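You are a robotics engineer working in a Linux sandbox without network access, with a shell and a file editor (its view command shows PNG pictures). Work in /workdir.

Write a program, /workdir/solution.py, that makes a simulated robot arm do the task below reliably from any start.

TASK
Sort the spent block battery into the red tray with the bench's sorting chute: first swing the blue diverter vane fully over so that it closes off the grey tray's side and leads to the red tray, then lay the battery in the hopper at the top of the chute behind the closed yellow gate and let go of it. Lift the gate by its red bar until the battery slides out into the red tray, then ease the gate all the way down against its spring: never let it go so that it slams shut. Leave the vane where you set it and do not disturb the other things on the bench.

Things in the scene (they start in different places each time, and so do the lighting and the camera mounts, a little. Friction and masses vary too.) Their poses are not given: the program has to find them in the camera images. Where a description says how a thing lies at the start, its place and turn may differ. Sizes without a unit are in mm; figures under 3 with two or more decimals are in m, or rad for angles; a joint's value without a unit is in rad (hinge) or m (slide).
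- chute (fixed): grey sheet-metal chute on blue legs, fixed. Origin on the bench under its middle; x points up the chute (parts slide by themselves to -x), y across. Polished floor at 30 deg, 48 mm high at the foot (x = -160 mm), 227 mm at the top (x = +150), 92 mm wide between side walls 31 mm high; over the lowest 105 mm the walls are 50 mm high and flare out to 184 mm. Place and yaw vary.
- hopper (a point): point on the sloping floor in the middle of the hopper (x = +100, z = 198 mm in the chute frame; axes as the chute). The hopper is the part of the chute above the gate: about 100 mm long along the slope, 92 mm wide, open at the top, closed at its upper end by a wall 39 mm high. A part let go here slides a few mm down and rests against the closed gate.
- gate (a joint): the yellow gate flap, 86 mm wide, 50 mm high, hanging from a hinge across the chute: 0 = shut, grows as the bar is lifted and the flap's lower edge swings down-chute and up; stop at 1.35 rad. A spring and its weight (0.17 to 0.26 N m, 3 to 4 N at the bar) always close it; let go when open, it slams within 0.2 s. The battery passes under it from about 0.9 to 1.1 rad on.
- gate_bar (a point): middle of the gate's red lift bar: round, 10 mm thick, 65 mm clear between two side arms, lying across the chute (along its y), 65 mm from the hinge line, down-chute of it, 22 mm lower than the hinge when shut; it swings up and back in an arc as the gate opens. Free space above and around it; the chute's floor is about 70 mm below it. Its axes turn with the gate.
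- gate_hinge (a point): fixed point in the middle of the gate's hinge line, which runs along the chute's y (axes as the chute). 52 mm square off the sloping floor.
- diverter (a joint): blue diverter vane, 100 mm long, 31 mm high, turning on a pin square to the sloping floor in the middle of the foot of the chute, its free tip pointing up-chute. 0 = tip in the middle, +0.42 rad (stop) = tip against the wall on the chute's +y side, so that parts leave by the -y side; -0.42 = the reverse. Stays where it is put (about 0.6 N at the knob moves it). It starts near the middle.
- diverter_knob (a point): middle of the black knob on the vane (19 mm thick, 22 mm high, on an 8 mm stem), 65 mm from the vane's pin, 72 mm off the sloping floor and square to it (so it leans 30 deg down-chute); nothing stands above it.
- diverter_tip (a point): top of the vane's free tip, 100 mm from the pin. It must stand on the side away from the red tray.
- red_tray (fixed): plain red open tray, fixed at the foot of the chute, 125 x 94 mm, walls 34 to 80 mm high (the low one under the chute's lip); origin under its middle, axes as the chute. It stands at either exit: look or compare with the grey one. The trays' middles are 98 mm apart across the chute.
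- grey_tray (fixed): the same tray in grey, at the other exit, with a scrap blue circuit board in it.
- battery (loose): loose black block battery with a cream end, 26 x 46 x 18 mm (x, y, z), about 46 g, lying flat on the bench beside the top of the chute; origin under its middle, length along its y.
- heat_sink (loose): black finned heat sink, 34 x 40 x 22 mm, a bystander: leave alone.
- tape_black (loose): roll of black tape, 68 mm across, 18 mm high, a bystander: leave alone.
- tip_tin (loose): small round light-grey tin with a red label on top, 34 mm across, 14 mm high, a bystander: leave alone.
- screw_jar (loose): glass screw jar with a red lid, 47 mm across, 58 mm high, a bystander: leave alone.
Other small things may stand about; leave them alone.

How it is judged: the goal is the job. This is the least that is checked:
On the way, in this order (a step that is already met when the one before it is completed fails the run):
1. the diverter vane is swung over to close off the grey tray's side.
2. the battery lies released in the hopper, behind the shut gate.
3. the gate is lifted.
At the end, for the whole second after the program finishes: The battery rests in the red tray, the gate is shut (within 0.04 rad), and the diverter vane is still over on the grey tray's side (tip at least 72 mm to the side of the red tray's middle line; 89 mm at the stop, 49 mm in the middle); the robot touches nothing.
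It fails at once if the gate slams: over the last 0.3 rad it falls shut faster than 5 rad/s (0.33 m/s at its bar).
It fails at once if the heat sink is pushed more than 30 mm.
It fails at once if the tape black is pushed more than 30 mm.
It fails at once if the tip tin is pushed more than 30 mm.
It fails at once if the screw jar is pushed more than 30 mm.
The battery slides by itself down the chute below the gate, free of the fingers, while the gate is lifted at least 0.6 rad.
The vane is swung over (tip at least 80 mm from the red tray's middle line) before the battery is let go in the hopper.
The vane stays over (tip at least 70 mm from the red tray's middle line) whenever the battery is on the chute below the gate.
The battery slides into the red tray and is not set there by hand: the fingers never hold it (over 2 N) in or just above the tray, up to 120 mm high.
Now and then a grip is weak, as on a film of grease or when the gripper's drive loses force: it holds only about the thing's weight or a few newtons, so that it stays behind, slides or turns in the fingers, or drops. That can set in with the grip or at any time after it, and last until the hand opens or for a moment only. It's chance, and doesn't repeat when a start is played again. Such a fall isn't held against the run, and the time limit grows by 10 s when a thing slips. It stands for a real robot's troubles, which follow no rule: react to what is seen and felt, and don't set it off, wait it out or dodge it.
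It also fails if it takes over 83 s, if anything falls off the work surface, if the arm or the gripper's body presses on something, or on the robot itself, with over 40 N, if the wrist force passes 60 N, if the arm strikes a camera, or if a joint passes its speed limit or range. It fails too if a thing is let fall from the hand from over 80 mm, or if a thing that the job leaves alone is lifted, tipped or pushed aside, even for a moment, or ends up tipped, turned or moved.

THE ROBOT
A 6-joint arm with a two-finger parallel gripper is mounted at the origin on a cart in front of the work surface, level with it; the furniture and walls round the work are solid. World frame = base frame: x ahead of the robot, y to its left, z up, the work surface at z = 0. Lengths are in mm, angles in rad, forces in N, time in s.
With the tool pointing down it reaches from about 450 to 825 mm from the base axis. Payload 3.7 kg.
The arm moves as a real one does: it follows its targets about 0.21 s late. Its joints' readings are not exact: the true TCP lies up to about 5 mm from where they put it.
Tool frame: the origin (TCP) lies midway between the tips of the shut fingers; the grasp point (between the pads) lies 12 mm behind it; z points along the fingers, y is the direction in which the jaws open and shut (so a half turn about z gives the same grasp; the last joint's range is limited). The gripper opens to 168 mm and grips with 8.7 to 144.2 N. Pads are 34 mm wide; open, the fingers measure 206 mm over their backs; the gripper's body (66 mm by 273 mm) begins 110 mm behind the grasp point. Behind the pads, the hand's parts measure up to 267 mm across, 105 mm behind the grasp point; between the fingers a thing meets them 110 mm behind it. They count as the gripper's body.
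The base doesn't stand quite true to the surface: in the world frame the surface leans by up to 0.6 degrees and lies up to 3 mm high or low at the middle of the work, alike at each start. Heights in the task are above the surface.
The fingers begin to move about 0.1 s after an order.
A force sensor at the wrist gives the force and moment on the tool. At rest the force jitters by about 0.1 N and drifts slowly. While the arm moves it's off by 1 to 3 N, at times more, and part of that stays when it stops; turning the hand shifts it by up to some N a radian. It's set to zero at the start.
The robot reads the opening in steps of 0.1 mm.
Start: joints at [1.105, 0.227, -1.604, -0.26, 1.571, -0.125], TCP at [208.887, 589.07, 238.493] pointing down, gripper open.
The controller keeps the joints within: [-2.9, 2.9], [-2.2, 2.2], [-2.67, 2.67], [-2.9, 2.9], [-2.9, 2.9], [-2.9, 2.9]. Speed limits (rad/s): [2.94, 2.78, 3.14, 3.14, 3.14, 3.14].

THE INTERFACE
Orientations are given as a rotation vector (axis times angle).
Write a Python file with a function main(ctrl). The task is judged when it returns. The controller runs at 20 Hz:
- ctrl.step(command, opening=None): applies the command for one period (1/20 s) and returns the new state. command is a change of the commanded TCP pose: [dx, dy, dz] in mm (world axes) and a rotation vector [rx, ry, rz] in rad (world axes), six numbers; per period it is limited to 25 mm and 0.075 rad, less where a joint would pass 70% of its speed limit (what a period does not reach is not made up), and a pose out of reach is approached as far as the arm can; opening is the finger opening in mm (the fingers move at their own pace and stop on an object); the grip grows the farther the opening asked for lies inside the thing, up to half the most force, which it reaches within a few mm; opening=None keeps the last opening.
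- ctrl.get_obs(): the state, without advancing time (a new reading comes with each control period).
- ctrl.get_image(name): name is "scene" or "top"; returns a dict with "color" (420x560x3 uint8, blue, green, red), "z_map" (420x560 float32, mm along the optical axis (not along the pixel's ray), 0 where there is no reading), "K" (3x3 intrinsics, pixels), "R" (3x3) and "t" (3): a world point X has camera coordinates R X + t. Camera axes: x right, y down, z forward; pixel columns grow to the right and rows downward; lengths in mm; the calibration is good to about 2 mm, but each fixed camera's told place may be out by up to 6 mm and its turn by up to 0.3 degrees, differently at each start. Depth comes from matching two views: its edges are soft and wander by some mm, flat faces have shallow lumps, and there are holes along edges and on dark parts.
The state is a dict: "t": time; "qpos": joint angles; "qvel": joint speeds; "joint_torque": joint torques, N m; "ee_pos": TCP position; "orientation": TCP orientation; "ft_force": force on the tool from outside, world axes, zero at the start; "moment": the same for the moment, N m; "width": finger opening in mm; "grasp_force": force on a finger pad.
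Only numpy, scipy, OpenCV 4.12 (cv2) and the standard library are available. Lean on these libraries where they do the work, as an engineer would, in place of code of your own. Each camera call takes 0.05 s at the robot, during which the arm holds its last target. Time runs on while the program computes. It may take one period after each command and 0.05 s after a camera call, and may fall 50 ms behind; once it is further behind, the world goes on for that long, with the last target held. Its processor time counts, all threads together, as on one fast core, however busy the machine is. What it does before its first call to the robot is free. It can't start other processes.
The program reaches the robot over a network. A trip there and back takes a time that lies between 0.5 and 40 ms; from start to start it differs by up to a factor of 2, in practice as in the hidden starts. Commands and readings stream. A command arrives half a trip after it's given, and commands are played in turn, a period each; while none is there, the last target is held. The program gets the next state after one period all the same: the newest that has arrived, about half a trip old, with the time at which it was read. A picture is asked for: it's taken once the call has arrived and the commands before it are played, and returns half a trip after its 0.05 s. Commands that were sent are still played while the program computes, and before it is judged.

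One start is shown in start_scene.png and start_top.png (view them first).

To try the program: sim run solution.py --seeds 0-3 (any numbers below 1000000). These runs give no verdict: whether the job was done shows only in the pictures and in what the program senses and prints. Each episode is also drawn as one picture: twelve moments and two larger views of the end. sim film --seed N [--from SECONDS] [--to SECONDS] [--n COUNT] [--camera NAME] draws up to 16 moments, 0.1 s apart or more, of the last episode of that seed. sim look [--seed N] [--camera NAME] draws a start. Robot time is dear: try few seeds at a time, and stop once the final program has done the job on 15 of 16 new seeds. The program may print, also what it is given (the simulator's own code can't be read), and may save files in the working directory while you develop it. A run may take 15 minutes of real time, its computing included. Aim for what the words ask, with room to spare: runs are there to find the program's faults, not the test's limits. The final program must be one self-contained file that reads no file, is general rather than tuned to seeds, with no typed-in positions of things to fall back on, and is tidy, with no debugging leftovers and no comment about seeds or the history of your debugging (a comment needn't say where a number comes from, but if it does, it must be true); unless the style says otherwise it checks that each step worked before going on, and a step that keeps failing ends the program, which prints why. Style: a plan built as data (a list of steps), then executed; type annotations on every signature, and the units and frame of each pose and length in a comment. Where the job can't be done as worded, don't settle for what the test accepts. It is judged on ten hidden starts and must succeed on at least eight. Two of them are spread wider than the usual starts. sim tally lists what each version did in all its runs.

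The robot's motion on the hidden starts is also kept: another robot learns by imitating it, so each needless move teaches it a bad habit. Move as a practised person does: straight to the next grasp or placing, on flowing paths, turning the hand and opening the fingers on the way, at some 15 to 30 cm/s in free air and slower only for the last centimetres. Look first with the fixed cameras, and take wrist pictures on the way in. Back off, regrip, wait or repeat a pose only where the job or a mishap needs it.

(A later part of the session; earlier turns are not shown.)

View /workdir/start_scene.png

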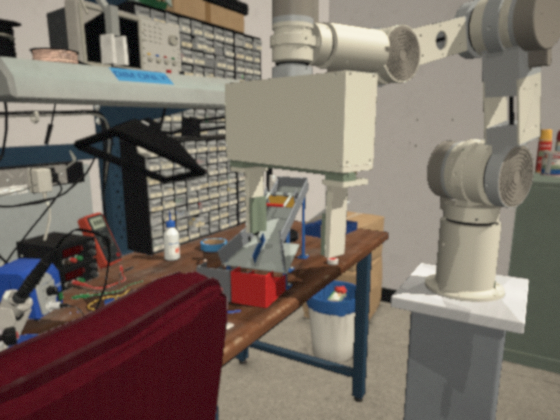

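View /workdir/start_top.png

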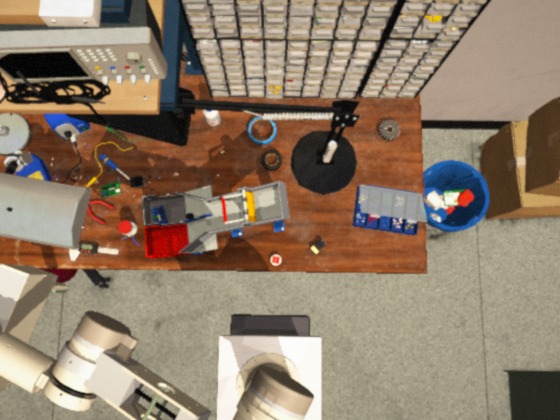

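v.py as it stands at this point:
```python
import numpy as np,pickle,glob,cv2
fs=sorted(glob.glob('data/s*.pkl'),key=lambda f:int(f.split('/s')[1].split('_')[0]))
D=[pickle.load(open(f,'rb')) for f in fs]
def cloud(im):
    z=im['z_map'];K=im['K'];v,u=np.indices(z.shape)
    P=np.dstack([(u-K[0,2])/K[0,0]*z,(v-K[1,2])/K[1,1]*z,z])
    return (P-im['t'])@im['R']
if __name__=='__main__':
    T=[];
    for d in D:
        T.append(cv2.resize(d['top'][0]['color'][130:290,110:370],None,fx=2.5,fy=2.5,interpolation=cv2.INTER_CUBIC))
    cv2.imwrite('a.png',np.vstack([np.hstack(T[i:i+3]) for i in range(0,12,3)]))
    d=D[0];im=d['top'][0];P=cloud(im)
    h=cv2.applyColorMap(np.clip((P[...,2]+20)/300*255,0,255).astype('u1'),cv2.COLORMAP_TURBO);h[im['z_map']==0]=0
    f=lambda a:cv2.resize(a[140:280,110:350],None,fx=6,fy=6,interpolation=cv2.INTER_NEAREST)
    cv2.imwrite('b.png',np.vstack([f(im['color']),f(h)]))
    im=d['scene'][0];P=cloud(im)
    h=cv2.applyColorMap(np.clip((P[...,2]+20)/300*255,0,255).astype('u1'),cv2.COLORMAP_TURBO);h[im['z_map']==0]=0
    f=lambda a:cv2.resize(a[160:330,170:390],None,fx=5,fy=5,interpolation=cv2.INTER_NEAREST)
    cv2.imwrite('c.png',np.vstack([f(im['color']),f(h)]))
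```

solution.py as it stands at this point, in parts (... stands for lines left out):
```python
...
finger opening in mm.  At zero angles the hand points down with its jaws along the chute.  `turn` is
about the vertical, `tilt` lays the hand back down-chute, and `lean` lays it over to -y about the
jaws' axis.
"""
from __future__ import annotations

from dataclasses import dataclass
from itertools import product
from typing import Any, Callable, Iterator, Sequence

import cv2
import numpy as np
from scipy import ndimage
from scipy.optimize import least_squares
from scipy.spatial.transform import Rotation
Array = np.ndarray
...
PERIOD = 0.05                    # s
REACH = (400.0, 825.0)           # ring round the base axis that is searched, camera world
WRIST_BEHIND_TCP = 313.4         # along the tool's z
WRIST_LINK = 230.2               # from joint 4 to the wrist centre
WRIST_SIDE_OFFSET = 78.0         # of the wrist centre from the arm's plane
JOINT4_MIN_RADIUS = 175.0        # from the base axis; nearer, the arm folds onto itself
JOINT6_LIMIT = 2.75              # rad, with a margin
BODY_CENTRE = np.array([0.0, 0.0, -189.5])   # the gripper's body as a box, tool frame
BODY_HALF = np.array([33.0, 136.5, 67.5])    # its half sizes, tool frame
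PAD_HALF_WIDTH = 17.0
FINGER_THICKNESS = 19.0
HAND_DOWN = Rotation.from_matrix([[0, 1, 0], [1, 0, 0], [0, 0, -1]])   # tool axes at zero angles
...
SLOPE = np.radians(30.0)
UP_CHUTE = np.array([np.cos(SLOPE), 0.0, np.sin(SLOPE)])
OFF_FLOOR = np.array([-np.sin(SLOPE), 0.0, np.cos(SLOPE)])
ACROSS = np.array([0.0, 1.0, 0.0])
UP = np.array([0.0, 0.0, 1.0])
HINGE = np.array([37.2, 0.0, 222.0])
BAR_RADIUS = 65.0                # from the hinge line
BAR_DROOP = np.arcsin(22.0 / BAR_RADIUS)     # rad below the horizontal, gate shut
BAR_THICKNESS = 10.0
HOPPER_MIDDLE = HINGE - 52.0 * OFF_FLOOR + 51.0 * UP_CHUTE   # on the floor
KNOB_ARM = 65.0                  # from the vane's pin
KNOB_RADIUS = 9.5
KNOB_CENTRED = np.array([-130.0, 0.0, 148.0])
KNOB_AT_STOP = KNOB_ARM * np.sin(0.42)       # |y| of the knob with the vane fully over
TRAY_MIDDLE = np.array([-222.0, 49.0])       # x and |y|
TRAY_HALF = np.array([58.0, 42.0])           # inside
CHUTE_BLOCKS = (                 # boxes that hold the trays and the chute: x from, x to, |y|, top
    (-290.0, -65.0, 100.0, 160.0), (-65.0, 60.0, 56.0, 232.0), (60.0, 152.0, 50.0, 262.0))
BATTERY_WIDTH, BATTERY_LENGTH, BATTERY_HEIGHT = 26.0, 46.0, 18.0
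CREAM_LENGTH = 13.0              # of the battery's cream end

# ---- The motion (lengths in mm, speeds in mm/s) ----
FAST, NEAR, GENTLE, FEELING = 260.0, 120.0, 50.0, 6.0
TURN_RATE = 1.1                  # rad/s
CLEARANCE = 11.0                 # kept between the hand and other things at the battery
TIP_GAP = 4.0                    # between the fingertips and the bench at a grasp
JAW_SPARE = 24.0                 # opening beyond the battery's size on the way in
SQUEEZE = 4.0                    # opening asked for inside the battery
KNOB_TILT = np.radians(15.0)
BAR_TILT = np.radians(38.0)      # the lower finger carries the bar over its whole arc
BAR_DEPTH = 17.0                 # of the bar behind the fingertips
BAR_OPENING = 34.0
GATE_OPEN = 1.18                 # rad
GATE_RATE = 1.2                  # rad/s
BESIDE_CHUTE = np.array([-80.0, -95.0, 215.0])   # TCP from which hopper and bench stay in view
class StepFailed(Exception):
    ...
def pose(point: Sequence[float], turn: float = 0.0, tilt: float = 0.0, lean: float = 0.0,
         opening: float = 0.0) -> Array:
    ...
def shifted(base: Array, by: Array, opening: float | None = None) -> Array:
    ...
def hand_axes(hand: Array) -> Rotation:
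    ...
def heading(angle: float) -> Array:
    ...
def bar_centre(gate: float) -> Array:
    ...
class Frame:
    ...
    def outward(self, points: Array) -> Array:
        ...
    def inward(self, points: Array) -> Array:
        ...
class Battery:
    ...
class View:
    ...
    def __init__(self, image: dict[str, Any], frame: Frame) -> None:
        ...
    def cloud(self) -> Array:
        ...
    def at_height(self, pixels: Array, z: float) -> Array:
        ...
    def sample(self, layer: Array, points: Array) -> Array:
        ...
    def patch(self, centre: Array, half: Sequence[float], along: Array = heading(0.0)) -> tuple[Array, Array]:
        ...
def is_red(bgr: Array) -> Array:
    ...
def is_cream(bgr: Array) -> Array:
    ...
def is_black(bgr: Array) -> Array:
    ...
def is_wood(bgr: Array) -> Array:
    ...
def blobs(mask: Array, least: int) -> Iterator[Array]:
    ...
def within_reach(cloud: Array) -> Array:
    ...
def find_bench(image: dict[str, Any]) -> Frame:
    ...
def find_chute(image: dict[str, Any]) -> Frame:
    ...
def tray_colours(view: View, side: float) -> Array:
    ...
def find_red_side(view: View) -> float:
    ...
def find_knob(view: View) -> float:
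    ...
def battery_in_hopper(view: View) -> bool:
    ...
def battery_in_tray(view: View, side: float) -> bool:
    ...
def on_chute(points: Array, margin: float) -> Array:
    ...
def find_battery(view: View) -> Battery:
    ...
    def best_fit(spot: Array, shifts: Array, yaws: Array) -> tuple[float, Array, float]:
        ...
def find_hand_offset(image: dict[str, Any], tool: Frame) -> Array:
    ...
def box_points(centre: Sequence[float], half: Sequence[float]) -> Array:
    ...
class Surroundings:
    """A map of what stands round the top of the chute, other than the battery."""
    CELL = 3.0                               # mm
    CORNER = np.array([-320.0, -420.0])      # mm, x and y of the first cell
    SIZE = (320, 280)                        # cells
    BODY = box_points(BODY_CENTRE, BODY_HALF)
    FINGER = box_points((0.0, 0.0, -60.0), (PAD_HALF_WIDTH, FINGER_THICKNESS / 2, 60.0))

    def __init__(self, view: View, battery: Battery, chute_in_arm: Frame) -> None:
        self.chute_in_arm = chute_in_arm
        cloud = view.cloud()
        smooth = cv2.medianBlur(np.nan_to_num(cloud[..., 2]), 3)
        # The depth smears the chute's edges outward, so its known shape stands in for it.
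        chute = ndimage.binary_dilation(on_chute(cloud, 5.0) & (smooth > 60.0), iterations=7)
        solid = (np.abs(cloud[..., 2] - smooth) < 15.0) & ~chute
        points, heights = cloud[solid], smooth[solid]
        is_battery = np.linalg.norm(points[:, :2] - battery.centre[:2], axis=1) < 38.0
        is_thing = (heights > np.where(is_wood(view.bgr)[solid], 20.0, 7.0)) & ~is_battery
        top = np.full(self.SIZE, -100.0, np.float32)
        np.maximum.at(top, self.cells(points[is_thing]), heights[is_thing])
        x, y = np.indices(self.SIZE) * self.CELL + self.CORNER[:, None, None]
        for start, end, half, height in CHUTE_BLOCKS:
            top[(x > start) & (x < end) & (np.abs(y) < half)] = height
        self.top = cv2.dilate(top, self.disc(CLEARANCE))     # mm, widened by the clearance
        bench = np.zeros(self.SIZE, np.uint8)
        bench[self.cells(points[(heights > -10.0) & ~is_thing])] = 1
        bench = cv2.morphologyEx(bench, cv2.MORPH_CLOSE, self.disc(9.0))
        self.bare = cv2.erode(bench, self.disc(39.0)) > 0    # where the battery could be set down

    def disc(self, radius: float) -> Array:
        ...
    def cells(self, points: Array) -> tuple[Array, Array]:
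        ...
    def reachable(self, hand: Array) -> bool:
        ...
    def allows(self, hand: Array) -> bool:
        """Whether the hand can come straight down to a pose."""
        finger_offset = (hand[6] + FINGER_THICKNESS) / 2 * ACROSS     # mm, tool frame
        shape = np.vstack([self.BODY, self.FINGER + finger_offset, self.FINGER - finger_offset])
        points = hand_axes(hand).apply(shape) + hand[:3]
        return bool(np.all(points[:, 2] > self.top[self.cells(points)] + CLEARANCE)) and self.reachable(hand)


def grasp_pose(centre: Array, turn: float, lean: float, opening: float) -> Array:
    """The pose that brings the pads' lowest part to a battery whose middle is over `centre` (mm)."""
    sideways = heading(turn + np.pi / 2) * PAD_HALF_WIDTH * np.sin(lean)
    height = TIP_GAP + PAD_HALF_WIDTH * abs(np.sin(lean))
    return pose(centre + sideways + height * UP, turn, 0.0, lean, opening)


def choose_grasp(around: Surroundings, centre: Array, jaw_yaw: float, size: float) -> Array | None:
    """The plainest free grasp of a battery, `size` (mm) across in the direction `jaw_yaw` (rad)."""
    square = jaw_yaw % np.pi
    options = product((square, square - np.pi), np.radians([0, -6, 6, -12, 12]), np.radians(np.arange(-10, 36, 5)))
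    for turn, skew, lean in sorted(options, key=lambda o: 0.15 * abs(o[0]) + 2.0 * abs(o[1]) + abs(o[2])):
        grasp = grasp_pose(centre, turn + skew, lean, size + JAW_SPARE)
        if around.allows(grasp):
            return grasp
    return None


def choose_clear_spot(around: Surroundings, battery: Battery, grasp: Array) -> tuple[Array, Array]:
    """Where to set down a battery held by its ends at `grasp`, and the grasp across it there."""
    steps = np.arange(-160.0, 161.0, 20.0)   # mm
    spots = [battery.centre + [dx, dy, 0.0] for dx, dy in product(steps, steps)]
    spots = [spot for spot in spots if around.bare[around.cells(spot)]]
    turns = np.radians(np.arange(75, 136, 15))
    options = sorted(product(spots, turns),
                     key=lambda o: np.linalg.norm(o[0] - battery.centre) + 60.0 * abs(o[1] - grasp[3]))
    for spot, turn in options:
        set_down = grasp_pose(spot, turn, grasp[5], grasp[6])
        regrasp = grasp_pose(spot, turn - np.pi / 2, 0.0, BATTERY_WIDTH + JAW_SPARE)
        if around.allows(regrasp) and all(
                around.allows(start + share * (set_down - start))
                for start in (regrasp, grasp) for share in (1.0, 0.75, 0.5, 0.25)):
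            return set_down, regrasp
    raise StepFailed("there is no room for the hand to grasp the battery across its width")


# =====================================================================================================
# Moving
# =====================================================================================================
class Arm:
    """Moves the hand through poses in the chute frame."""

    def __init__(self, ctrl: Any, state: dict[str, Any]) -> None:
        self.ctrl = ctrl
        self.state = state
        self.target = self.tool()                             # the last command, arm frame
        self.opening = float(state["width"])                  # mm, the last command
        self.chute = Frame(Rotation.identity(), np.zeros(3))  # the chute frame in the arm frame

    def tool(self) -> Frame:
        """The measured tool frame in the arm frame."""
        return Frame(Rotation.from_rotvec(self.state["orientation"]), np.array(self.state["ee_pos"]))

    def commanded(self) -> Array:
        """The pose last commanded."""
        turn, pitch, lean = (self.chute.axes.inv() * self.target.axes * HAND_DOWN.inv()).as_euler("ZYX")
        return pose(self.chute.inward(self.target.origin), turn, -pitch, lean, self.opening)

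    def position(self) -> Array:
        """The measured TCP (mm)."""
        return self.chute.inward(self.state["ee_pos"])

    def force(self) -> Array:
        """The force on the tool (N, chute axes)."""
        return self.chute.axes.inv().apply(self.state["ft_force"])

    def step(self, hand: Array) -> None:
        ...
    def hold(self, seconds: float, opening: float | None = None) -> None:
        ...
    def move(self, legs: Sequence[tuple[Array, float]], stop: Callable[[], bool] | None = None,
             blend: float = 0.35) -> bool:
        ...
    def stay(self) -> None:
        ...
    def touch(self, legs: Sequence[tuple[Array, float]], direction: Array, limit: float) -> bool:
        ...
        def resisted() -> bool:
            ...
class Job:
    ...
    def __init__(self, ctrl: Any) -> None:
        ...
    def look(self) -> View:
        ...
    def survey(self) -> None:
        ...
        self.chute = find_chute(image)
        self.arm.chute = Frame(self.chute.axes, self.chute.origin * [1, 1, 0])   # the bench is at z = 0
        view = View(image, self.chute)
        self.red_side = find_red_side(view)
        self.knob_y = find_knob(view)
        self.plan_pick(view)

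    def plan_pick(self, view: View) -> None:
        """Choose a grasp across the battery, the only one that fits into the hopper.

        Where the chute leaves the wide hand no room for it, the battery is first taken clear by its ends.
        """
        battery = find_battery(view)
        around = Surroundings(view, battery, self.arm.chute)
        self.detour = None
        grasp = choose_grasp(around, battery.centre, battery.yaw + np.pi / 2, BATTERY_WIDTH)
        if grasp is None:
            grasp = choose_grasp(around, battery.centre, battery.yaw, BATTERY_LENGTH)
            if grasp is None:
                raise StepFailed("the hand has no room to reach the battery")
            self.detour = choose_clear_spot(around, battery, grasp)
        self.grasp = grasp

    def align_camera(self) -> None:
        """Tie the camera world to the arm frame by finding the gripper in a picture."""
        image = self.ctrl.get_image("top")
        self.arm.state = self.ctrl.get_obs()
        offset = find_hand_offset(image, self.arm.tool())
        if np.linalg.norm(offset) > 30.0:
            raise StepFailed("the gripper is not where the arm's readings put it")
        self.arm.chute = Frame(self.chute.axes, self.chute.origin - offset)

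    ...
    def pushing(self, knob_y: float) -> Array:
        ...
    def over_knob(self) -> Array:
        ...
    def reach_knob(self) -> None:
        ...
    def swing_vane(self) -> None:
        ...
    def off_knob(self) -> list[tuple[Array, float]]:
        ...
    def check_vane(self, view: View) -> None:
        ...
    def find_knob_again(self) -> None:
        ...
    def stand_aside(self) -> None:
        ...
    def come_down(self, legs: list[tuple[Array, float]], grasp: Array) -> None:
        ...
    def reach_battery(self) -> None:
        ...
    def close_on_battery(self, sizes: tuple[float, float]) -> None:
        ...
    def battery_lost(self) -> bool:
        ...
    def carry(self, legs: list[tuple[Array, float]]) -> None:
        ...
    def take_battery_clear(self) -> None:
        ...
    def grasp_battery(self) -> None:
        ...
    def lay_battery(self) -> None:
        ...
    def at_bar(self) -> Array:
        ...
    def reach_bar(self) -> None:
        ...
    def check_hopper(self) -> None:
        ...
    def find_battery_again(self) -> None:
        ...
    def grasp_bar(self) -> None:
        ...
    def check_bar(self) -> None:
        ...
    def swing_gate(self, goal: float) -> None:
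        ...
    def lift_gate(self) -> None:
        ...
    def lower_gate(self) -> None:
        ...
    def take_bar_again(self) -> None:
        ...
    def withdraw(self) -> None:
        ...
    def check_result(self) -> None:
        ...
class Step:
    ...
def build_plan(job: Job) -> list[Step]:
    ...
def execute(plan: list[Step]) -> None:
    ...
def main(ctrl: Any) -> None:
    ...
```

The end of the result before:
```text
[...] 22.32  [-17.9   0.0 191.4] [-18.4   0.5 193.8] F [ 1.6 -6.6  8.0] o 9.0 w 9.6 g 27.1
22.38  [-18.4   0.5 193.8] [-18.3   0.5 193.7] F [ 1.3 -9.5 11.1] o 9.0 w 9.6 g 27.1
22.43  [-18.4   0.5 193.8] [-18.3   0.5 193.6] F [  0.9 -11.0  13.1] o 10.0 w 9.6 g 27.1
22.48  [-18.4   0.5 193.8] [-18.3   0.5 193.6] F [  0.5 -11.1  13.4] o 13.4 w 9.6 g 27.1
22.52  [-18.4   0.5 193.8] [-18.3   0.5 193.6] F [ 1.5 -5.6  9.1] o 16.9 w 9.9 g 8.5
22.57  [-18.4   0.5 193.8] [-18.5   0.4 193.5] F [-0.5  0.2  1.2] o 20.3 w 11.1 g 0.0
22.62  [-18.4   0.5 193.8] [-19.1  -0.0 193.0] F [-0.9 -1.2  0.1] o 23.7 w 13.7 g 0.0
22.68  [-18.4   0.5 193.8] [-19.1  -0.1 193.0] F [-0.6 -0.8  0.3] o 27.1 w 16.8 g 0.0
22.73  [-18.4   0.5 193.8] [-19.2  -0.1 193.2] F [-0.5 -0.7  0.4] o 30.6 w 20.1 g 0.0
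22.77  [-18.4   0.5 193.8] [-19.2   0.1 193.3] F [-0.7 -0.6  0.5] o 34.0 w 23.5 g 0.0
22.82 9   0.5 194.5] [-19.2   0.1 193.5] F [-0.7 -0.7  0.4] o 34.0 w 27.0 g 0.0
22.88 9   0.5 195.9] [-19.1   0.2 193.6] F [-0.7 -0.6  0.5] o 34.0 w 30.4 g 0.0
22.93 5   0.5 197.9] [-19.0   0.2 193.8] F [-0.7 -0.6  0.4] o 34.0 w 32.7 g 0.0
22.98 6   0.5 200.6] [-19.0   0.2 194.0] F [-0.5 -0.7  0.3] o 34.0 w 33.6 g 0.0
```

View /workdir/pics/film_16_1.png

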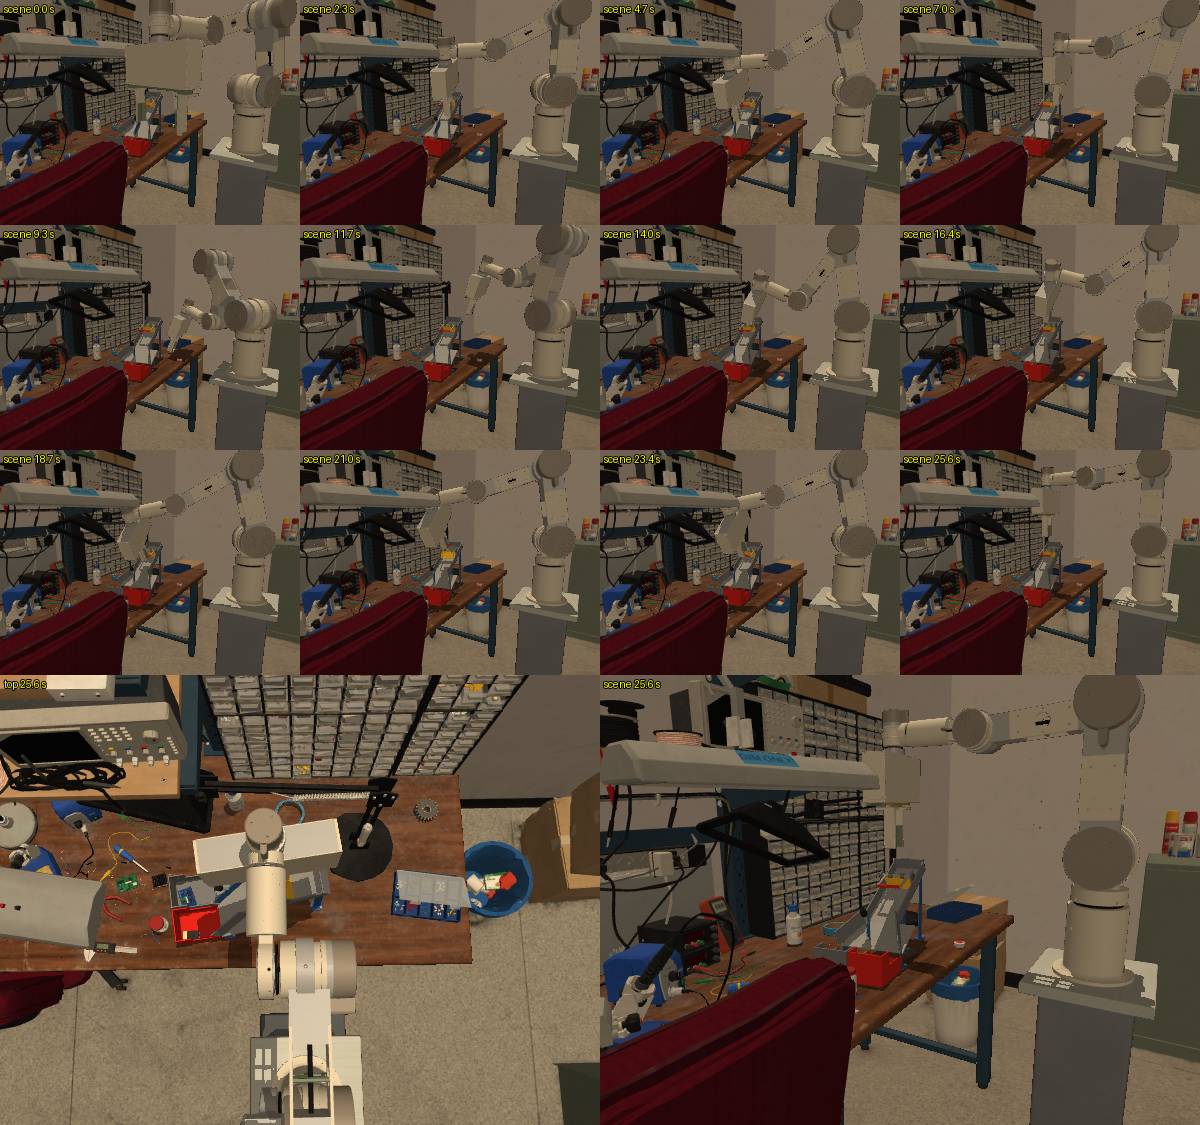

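```bash
cd /workdir; cat > t2.py <<'E'
from v import *
import solution as S,time,collections
np.set_printoptions(precision=0,suppress=True,linewidth=170)
rng=np.random.default_rng(0);cnt=collections.Counter();tm=[];LE=[]
f=lambda g:np.r_[g[:3],np.degrees(g[[3,5]])]
for i,d in enumerate(D):
    im=d['top'][0];c=S.find_chute(im);v=S.View(im,c);b0=S.find_battery(v);fr=S.Frame(c.axes,c.origin*[1,1,0]);ar=S.Surroundings(v,b0,fr)
    for k in range(41):
        b=b0 if k==0 else S.Battery(fr.inward(np.array([rng.uniform(410,535),rng.uniform(-235,-95),0]))*[1,1,0],rng.uniform(0,6.28))
        if b.centre[0]<185:continue
        t=time.time();g=S.choose_grasp(ar,b.centre,b.yaw+np.pi/2,26);r='direct';de=None
        if g is None:
            g=S.choose_grasp(ar,b.centre,b.yaw,46);r='detour'
            if g is None:r='nograsp'
            else:
                try:de=S.choose_clear_spot(ar,b,g)
                except S.StepFailed:r='nospot'
        tm.append(time.time()-t);cnt[r]+=1
        if r=='direct':LE.append(np.degrees(g[5]))
        if r.startswith('no') or k==0:print(i,k,r,b.centre[:2],round(np.degrees(b.yaw)%180),g is not None and f(g),de and [f(x) for x in de])
print(cnt,max(tm),collections.Counter(np.round(LE)))
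E
python3 t2.py;sed -i 's/np.arange(-10, 36, 5)/np.arange(-30, 36, 5)/' solution.py; python3 t2.py
```

```text
0 0 direct [211. -49.] 150 [207. -47.   8.  60.  15.] None
0 5 nospot [211.  51.] 83 [211.  51.   4.  95.   0.] None
0 21 nograsp [196.  -8.] 33 False None
0 30 nospot [198.  59.] 82 [196.  59.   5.  88.   5.] None
1 0 direct [276. -77.] 94 [276. -71.  10.  -2.  20.] None
1 13 nograsp [313. -68.] 131 False None
1 32 nograsp [314. -95.] 142 False None
2 0 detour [199. -56.] 66 [199. -56.   4.  66.   0.] [array([219., -96.,   4.,  90.,   0.]), array([219., -96.,   4.,   0.,   0.])]
2 3 nograsp [187. -34.] 23 False None
2 7 nospot [203. -25.] 108 [200. -26.   7. -72. -10.] None
2 11 nograsp [194. -21.] 50 False None
2 14 nospot [239.  13.] 91 [239.  13.   4. -89.   0.] None
2 17 nospot [302. -30.] 141 [302. -30.   4. -39.   0.] None
2 28 nograsp [191. -55.] 31 False None
3 0 direct [273. -62.] 160 [273. -62.   4.  70.   0.] None
3 19 nospot [197. -33.] 100 [196. -33.   5. -92.  -5.] None
4 0 detour [228. -38.] 58 [228. -38.   4.  58.   0.] [array([248., -78.,   4., 105.,   0.]), array([248., -78.,   4.,  15.,   0.])]
4 7 nograsp [195. -28.] 29 False None
4 16 nospot [222.  18.] 117 [222.  18.   4. -63.   0.] None
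4 18 nospot [192.  16.] 93 [190.  15.   5. -87.  -5.] None
4 26 nospot [195. -48.] 97 [192. -49.   7. -83. -10.] None
4 40 nospot [190. -42.] 96 [188. -43.   7. -84. -10.] None
5 0 nospot [195. -20.] 112 [192. -21.   7. -80. -10.] None
5 8 nograsp [249. -36.] 59 False None
5 15 nograsp [201.   8.] 135 False None
5 21 nospot [253.  32.] 101 [253.  32.   4. -79.   0.] None
5 22 nospot [249. -30.] 132 [248. -31.   5. -54.  -5.] None
5 25 nograsp [259.  30.] 24 False None
6 0 direct [203. -30.] 18 [199. -32.   8. 108.  15.] None
6 15 nospot [196.  30.] 104 [194.  29.   5. -76.  -5.] None
6 17 nospot [298.   5.] 106 [298.   5.   4. -74.   0.] None
6 27 nograsp [187. -40.] 129 False None
6 29 nospot [315.   4.] 137 [315.   4.   4. -49.   0.] None
6 37 nospot [268.  21.] 115 [268.  21.   4. -65.   0.] None
7 0 direct [227. -11.] 166 [227. -11.   4.  76.   0.] None
7 1 nospot [202.  11.] 106 [200.  10.   5. -74.  -5.] None
7 2 nospot [272.  15.] 111 [272.  15.   4. -69.   0.] None
7 4 nograsp [273.  64.] 60 False None
7 5 nospot [229.  50.] 128 [229.  50.   4. -52.   0.] None
7 6 nospot [197. -50.] 108 [192. -51.   8. 102.  15.] None
7 8 nospot [207.  30.] 67 [204.  31.   7.  73.  10.] None
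7 10 nospot [213.  40.] 108 [213.  40.   4. -72.   0.] None
7 16 nograsp [206.  16.] 140 False None
7 18 nospot [221. -37.] 105 [219. -37.   5. -75.  -5.] None
7 20 nospot [197.  10.] 97 [196.  10.   5. -83.  -5.] None
7 21 nospot [196.  68.] 152 [195.  67.   5. -28.  -5.] None
7 23 nospot [253.  25.] 139 [253.  25.   4. -41.   0.] None
7 27 nospot [273.  33.] 122 [273.  33.   4. -58.   0.] None
7 30 nospot [220.  58.] 113 [220.  58.   4. -67.   0.] None
7 33 nospot [242. -25.] 65 [242. -25.   4.  65.   0.] None
7 37 nospot [266.  36.] 97 [266.  36.   4. -83.   0.] None
7 38 nograsp [188. -35.] 145 False None
8 0 detour [205. -33.] 64 [204. -33.   5.  64.   5.] [array([244., -74.,   5., 105.,   5.]), array([245., -73.,   4.,  15.,   0.])]
8 1 nospot [251.  22.] 115 [251.  22.   4. -65.   0.] None
8 9 nospot [223. -38.] 99 [223. -38.   4. -81.   0.] None
8 16 nospot [282.  40.] 96 [282.  40.   4. -84.   0.] None
8 32 nospot [263.  34.] 124 [263.  34.   4. -56.   0.] None
9 0 direct [ 240. -147.] 150 [ 240. -147.    4.   60.    0.] None
9 19 nograsp [329. -67.] 37 False None
10 0 detour [215. -37.] 82 [215. -37.   4.  82.   0.] [array([215., -97.,   4.,  90.,   0.]), array([215., -97.,   4.,   0.,   0.])]
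10 11 nospot [292. -34.] 125 [292. -34.   4. -55.   0.] None
10 19 nospot [303. -58.] 155 [303. -58.   4. -25.   0.] None
10 22 nospot [201. -14.] 118 [198. -14.   7. -74. -10.] None
10 25 nograsp [297.  -3.] 42 False None
10 32 nograsp [284.  20.] 51 False None
10 33 nograsp [194. -41.] 127 False None
10 34 nograsp [192.  -5.] 125 False None
11 0 detour [320. -12.] 76 [320. -12.   4.  76.   0.] [array([300.,   8.,   4., 120.,   0.]), array([300.,   8.,   4.,  30.,   0.])]
11 18 nospot [334.  14.] 112 [332.  14.   5. -80.  -5.] None
11 25 nospot [281.   3.] 98 [281.   3.   4. -82.   0.] None
Counter({'direct': 284, 'detour': 70, 'nospot': 40, 'nograsp': 19}) 0.26242542266845703 Counter({np.float64(0.0): 168, np.float64(-10.0): 28, np.float64(10.0): 21, np.float64(5.0): 21, np.float64(-5.0): 12, np.float64(20.0): 11, np.float64(15.0): 8, np.float64(25.0): 7, np.float64(30.0): 7, np.float64(35.0): 1})
0 0 direct [211. -49.] 150 [207. -47.   8.  60.  15.] None
0 5 nospot [211.  51.] 83 [211.  51.   4.  95.   0.] None
0 21 nograsp [196.  -8.] 33 False None
0 30 nospot [198.  59.] 82 [196.  59.   5.  88.   5.] None
1 0 direct [276. -77.] 94 [276. -71.  10.  -2.  20.] None
1 13 nograsp [313. -68.] 131 False None
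1 32 nograsp [314. -95.] 142 False None
2 0 detour [199. -56.] 66 [199. -56.   4.  66.   0.] [array([219., -96.,   4.,  90.,   0.]), array([219., -96.,   4.,   0.,   0.])]
2 3 nograsp [187. -34.] 23 False None
2 7 nospot [203. -25.] 108 [200. -26.   7. -72. -10.] None
2 11 nograsp [194. -21.] 50 False None
2 14 nospot [239.  13.] 91 [239.  13.   4. -89.   0.] None
2 17 nospot [302. -30.] 141 [302. -30.   4. -39.   0.] None
2 28 nograsp [191. -55.] 31 False None
3 0 direct [273. -62.] 160 [273. -62.   4.  70.   0.] None
3 19 nospot [197. -33.] 100 [196. -33.   5. -92.  -5.] None
4 0 direct [228. -38.] 58 [222. -44.  12. -44. -30.] None
4 7 nograsp [195. -28.] 29 False None
4 16 nospot [222.  18.] 117 [222.  18.   4. -63.   0.] None
4 18 nospot [192.  16.] 93 [190.  15.   5. -87.  -5.] None
4 26 nospot [195. -48.] 97 [192. -49.   7. -83. -10.] None
4 40 nospot [190. -42.] 96 [188. -43.   7. -84. -10.] None
5 0 nospot [195. -20.] 112 [192. -21.   7. -80. -10.] None
5 15 nograsp [201.   8.] 135 False None
5 21 nospot [253.  32.] 101 [253.  32.   4. -79.   0.] None
5 22 nospot [249. -30.] 132 [246. -33.   8. -48. -15.] None
5 25 nograsp [259.  30.] 24 False None
6 0 direct [203. -30.] 18 [199. -32.   8. -72. -15.] None
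6 15 nospot [196.  30.] 104 [194.  29.   5. -76.  -5.] None
6 17 nospot [298.   5.] 106 [298.   5.   4. -74.   0.] None
6 27 nograsp [187. -40.] 129 False None
6 29 nospot [315.   4.] 137 [315.   4.   4. -49.   0.] None
6 37 nospot [268.  21.] 115 [268.  21.   4. -65.   0.] None
7 0 direct [227. -11.] 166 [227. -11.   4.  76.   0.] None
7 1 nospot [202.  11.] 106 [200.  10.   5. -74.  -5.] None
7 2 nospot [272.  15.] 111 [272.  15.   4. -69.   0.] None
7 4 nograsp [273.  64.] 60 False None
7 5 nospot [229.  50.] 128 [229.  50.   4. -52.   0.] None
7 6 nospot [197. -50.] 108 [192. -51.   8. -78. -15.] None
7 8 nospot [207.  30.] 67 [204.  31.   7.  73.  10.] None
7 10 nospot [213.  40.] 108 [213.  40.   4. -72.   0.] None
7 16 nograsp [206.  16.] 140 False None
7 18 nospot [221. -37.] 105 [219. -37.   5. -75.  -5.] None
7 20 nospot [197.  10.] 97 [196.  10.   5. -83.  -5.] None
7 21 nospot [196.  68.] 152 [195.  67.   5. -28.  -5.] None
7 23 nospot [253.  25.] 139 [253.  25.   4. -41.   0.] None
7 27 nospot [273.  33.] 122 [273.  33.   4. -58.   0.] None
7 30 nospot [220.  58.] 113 [220.  58.   4. -67.   0.] None
7 37 nospot [266.  36.] 97 [266.  36.   4. -83.   0.] None
7 38 nograsp [188. -35.] 145 False None
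8 0 detour [205. -33.] 64 [204. -33.   5.  64.   5.] [array([244., -74.,   5., 105.,   5.]), array([245., -73.,   4.,  15.,   0.])]
8 1 nospot [251.  22.] 115 [251.  22.   4. -65.   0.] None
8 9 nospot [223. -38.] 99 [223. -38.   4. -81.   0.] None
8 16 nospot [282.  40.] 96 [282.  40.   4. -84.   0.] None
8 32 nospot [263.  34.] 124 [263.  34.   4. -56.   0.] None
9 0 direct [ 240. -147.] 150 [ 240. -147.    4.   60.    0.] None
9 19 nograsp [329. -67.] 37 False None
10 0 detour [215. -37.] 82 [215. -37.   4.  82.   0.] [array([215., -97.,   4.,  90.,   0.]), array([215., -97.,   4.,   0.,   0.])]
10 11 nospot [292. -34.] 125 [292. -34.   4. -55.   0.] None
10 19 nospot [303. -58.] 155 [303. -58.   4. -25.   0.] None
10 22 nospot [201. -14.] 118 [198. -14.   7. -74. -10.] None
10 25 nograsp [297.  -3.] 42 False None
10 32 nograsp [284.  20.] 51 False None
10 33 nograsp [194. -41.] 127 False None
10 34 nograsp [192.  -5.] 125 False None
11 0 detour [320. -12.] 76 [320. -12.   4.  76.   0.] [array([300.,   8.,   4., 120.,   0.]), array([300.,   8.,   4.,  30.,   0.])]
11 18 nospot [334.  14.] 112 [332.  14.   5. -80.  -5.] None
11 25 nospot [281.   3.] 98 [281.   3.   4. -82.   0.] None
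Counter({'direct': 293, 'detour': 63, 'nospot': 39, 'nograsp': 18}) 0.18898773193359375 Counter({np.float64(0.0): 168, np.float64(10.0): 21, np.float64(5.0): 20, np.float64(-10.0): 16, np.float64(-15.0): 14, np.float64(20.0): 8, np.float64(-5.0): 8, np.float64(-25.0): 8, np.float64(-20.0): 8, np.float64(15.0): 7, np.float64(-30.0): 6, np.float64(30.0): 4, np.float64(25.0): 4, np.float64(35.0): 1})
```

```bash
cd /workdir; python3 - <<'E'
s=open('solution.py').read()
a=s.index("def grasp_pose(");b=s.index("# ====",a)
s=s[:a]+'''def grasp_pose(centre: Array, turn: float, lean: float, opening: float) -> Array:
    """The pose that brings the pads' lowest part to a battery whose middle is over `centre` (mm)."""
    sideways = heading(turn + np.pi / 2) * PAD_HALF_WIDTH * np.sin(lean)
    height = TIP_GAP + PAD_HALF_WIDTH * abs(np.sin(lean))
    return pose(centre + sideways + height * UP, turn, 0.0, lean, opening)


def free_grasps(around: Surroundings, centre: Array, jaw_yaw: float, size: float) -> Iterator[Array]:
    """The free grasps, plainest first, of a battery `size` (mm) across in the direction `jaw_yaw` (rad).

    The hand may lean, close a little askew (the battery turns square) or hold it off its middle.
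    """
    square = jaw_yaw % np.pi
    off_middle = (BATTERY_WIDTH + BATTERY_LENGTH - size) / 5.0     # mm
    options = product((square, square - np.pi), np.radians([0, -6, 6, -12, 12]),
                      np.radians(np.arange(-30, 31, 5)), (0.0, -1.0, 1.0))
    for turn, skew, lean, slide in sorted(
            options, key=lambda o: 0.15 * abs(o[0]) + 2.0 * abs(o[1]) + max(o[2], -1.3 * o[2]) + 0.2 * abs(o[3])):
        opening = size + JAW_SPARE + 2.0 * PAD_HALF_WIDTH * abs(skew)
        grasp = grasp_pose(centre + slide * off_middle * heading(turn + np.pi / 2), turn + skew, lean, opening)
        if around.allows(grasp):
            yield grasp


def find_clear_spot(around: Surroundings, battery: Battery, grasp: Array) -> tuple[Array, Array] | None:
    """Where to set down a battery held by its ends at `grasp`, and the grasp across it there."""
    steps = np.arange(-165.0, 166.0, 15.0)   # mm
    spots = battery.centre + np.array(list(product(steps, steps, [0.0])))
    spots = spots[around.bare[around.cells(spots)]]
    sense = np.copysign(1.0, grasp[3])
    turns = sense * np.radians(np.arange(75, 136, 15))
    held_at = Rotation.from_euler("z", -grasp[3]).apply(grasp[:3] - battery.centre)   # mm, turns with the hand
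    for spot, turn in sorted(product(spots, turns),
                             key=lambda o: np.linalg.norm(o[0] - battery.centre) + 60.0 * abs(o[1] - grasp[3])):
        regrasp = grasp_pose(spot, turn - sense * np.pi / 2, 0.0, BATTERY_WIDTH + JAW_SPARE)
        if not around.allows(regrasp):
            continue
        set_down = pose(spot + Rotation.from_euler("z", turn).apply(held_at), turn, *grasp[4:])
        if all(around.allows(start + share * (set_down - start))
               for start in (regrasp, grasp) for share in (1.0, 0.8, 0.6, 0.4, 0.2)):
            return set_down, regrasp
    return None


def choose_pick(view: View, chute_in_arm: Frame, battery: Battery) -> tuple[Array, tuple[Array, Array] | None]:
    """The first grasp of the battery and, if a second is needed, the set-down pose and that grasp.

    Only a grasp across the battery's width fits into the hopper.  Where the chute leaves the wide hand
    no room for it, the battery is first taken clear by its ends.
    """
    for clearance in CLEARANCES:
        around = Surroundings(view, chute_in_arm, battery, clearance)
        for grasp in free_grasps(around, battery.centre, battery.yaw + np.pi / 2, BATTERY_WIDTH):
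            return grasp, None
        for grasp in islice(free_grasps(around, battery.centre, battery.yaw, BATTERY_LENGTH), 4):
            detour = find_clear_spot(around, battery, grasp)
            if detour is not None:
                return grasp, detour
    raise StepFailed("the hand has no room to grasp the battery")


'''+s[b:]
a=s.index("    def plan_pick(");b=s.index("    def align_camera")
s=s[:a]+'''    def plan_pick(self, view: View) -> None:
        """Find the battery on the bench and choose how to pick it up."""
        self.grasp, self.detour = choose_pick(view, self.arm.chute, find_battery(view))

'''+s[b:]
s=s.replace("import product","import islice, product")
s=s.replace("CLEARANCE = 11.0                 # kept between the hand and other things at the battery","CLEARANCES = (10.0, 6.0)         # between the hand and other things at the battery: wanted, least")
s=s.replace("JAW_SPARE = 24.0","JAW_SPARE = 18.0")
s=s.replace("def __init__(self, view: View, battery: Battery, chute_in_arm: Frame) -> None:\n        self.chute_in_arm = chute_in_arm","def __init__(self, view: View, chute_in_arm: Frame, battery: Battery, clearance: float) -> None:\n        self.chute_in_arm = chute_in_arm\n        self.clearance = clearance           # mm")
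s=s.replace("self.disc(CLEARANCE)","self.disc(clearance)").replace("+ CLEARANCE))","+ self.clearance))")
open('solution.py','w').write(s)
E
cat > t2.py <<'E'
from v import *
import solution as S,time,collections
np.set_printoptions(precision=0,suppress=True,linewidth=170)
rng=np.random.default_rng(0);cnt=collections.Counter();tm=[];LE=[]
f=lambda g:np.r_[g[:3],np.degrees(g[[3,5]])]
SS=S.Surroundings
for i,d in enumerate(D):
    im=d['top'][0];c=S.find_chute(im);v=S.View(im,c);b0=S.find_battery(v);fr=S.Frame(c.axes,c.origin*[1,1,0])
    ars={cl:SS(v,fr,b0,cl) for cl in S.CLEARANCES};used=[]
    S.Surroundings=lambda v,fr,b,cl:(used.append(cl),ars[cl])[1]
    for k in range(41):
        w=np.array([rng.uniform(410,535),rng.uniform(-235,-95),0])
        b=b0 if k==0 else S.Battery(fr.inward(w)*[1,1,0],rng.uniform(0,6.28))
        if b.centre[0]<185:continue
        t=time.time();g=de=None
        try:g,de=S.choose_pick(v,fr,b);r='detour' if de else 'direct'
        except S.StepFailed:r='none'
        tm.append(time.time()-t);cnt[r,used[-1]]+=1
        if used[-1]<8 or k==0:print(i,k,r,used[-1],w,b.centre[:2],round(np.degrees(b.yaw)%180),g is not None and f(g),de and [f(x) for x in de],round(tm[-1],2))
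print(cnt,max(tm),np.mean(tm))
E
python3 t2.py
```

```text
0 0 direct 10.0 [ 490. -197.    0.] [211. -49.] 150 [210. -48.   5.  60.   5.] None 0.0
0 5 detour 6.0 [ 501. -210.    0.] [193.  32.] 131 [196.  35.   5. 125.   5.] [array([256., -40.,   5., 120.,   5.]), array([253., -43.,   4.,  30.,   0.])] 0.48
0 16 detour 6.0 [ 488. -223.    0.] [208.  21.] 120 [207.  20.   5. -60.  -5.] [array([296., -54.,   5., -75.,  -5.]), array([298., -54.,   4.,  15.,   0.])] 0.2
0 36 detour 6.0 [ 526. -229.    0.] [208.  60.] 83 [208.  60.   4.  83.   0.] [array([253., -45.,   4., 120.,   0.]), array([253., -45.,   4.,  30.,   0.])] 0.22
0 37 detour 6.0 [ 487. -231.    0.] [216.  21.] 79 [209.  23.   5.  79.   5.] [array([255., -42.,   5., 120.,   5.]), array([261., -39.,   4.,  30.,   0.])] 0.24
0 39 detour 6.0 [ 526. -226.    0.] [205.  59.] 123 [205.  59.   4. 123.   0.] [array([265., -31.,   4., 120.,   0.]), array([265., -31.,   4.,  30.,   0.])] 0.4
1 0 direct 10.0 [ 531. -156.    0.] [276. -77.] 94 [275. -69.  12.   4.  30.] None 0.01
1 8 none 6.0 [ 524. -229.    0.] [324. -73.] 116 False None 0.18
2 0 detour 10.0 [ 512. -151.    0.] [199. -56.] 66 [199. -56.   4.  66.   0.] [array([ 199., -101.,    4.,   90.,    0.]), array([ 199., -101.,    4.,    0.,    0.])] 0.06
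3 0 direct 10.0 [ 482. -208.    0.] [273. -62.] 160 [273. -62.   4.  70.   0.] None 0.0
4 0 direct 10.0 [ 488. -152.    0.] [228. -38.] 58 [227. -37.  12. -38. -30.] None 0.03
5 0 detour 10.0 [ 463. -182.    0.] [195. -20.] 112 [192. -21.   7. -80. -10.] [array([297., -81.,   7., -75., -10.]), array([300., -80.,   4.,  15.,   0.])] 0.13
6 0 direct 10.0 [ 501. -156.    0.] [203. -30.] 18 [200. -31.   7. -72. -10.] None 0.0
7 0 direct 10.0 [ 517. -235.    0.] [227. -11.] 166 [227. -11.   4.  76.   0.] None 0.0
7 37 detour 6.0 [ 425. -145.    0.] [194. -35.] 62 [192. -34.   5.  62.   5.] [array([297., -35.,   5.,  90.,   5.]), array([299., -35.,   4.,   0.,   0.])] 0.26
8 0 detour 10.0 [ 492. -104.    0.] [205. -33.] 64 [205. -33.   4.  64.   0.] [array([235., -78.,   4., 105.,   0.]), array([235., -78.,   4.,  15.,   0.])] 0.06
9 0 direct 10.0 [ 450. -167.    0.] [ 240. -147.] 150 [ 240. -147.    4.   60.    0.] None 0.0
9 14 none 6.0 [ 530. -230.    0.] [326. -60.] 48 False None 0.14
9 29 none 6.0 [ 516. -235.    0.] [330. -75.] 140 False None 0.14
10 0 detour 10.0 [ 421. -192.    0.] [215. -37.] 82 [215. -37.   4.  82.   0.] [array([215., -97.,   4.,  90.,   0.]), array([215., -97.,   4.,   0.,   0.])] 0.06
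11 0 detour 10.0 [ 459. -140.    0.] [320. -12.] 76 [320. -12.   4.  76.   0.] [array([305.,   3.,   4., 120.,   0.]), array([305.,   3.,   4.,  30.,   0.])] 0.06
Counter({('direct', 10.0): 357, ('detour', 10.0): 46, ('detour', 6.0): 6, ('none', 6.0): 3}) 0.4782989025115967 0.01531929819329271
```

```bash
cd /workdir; cat > t3.py <<'E'
from v import *
import solution as S
T=[]
for i in (1,9,11):
    im=D[i]['top'][0];c=S.find_chute(im);v=S.View(im,c);b=S.find_battery(v);fr=S.Frame(c.axes,c.origin*[1,1,0]);ar=S.Surroundings(v,fr,b,6.)
    h=cv2.applyColorMap(np.clip(ar.top,0,255).astype('u1'),cv2.COLORMAP_TURBO);h[ar.bare]=255
    h=cv2.resize(h,None,fx=3,fy=3,interpolation=0);cv2.circle(h,(420-70,320+326),4,(0,0,255),-1);T.append(h[300:900,160:700])
cv2.imwrite('a.png',np.hstack(T))
E
python3 t3.py
```

View /workdir/a.png

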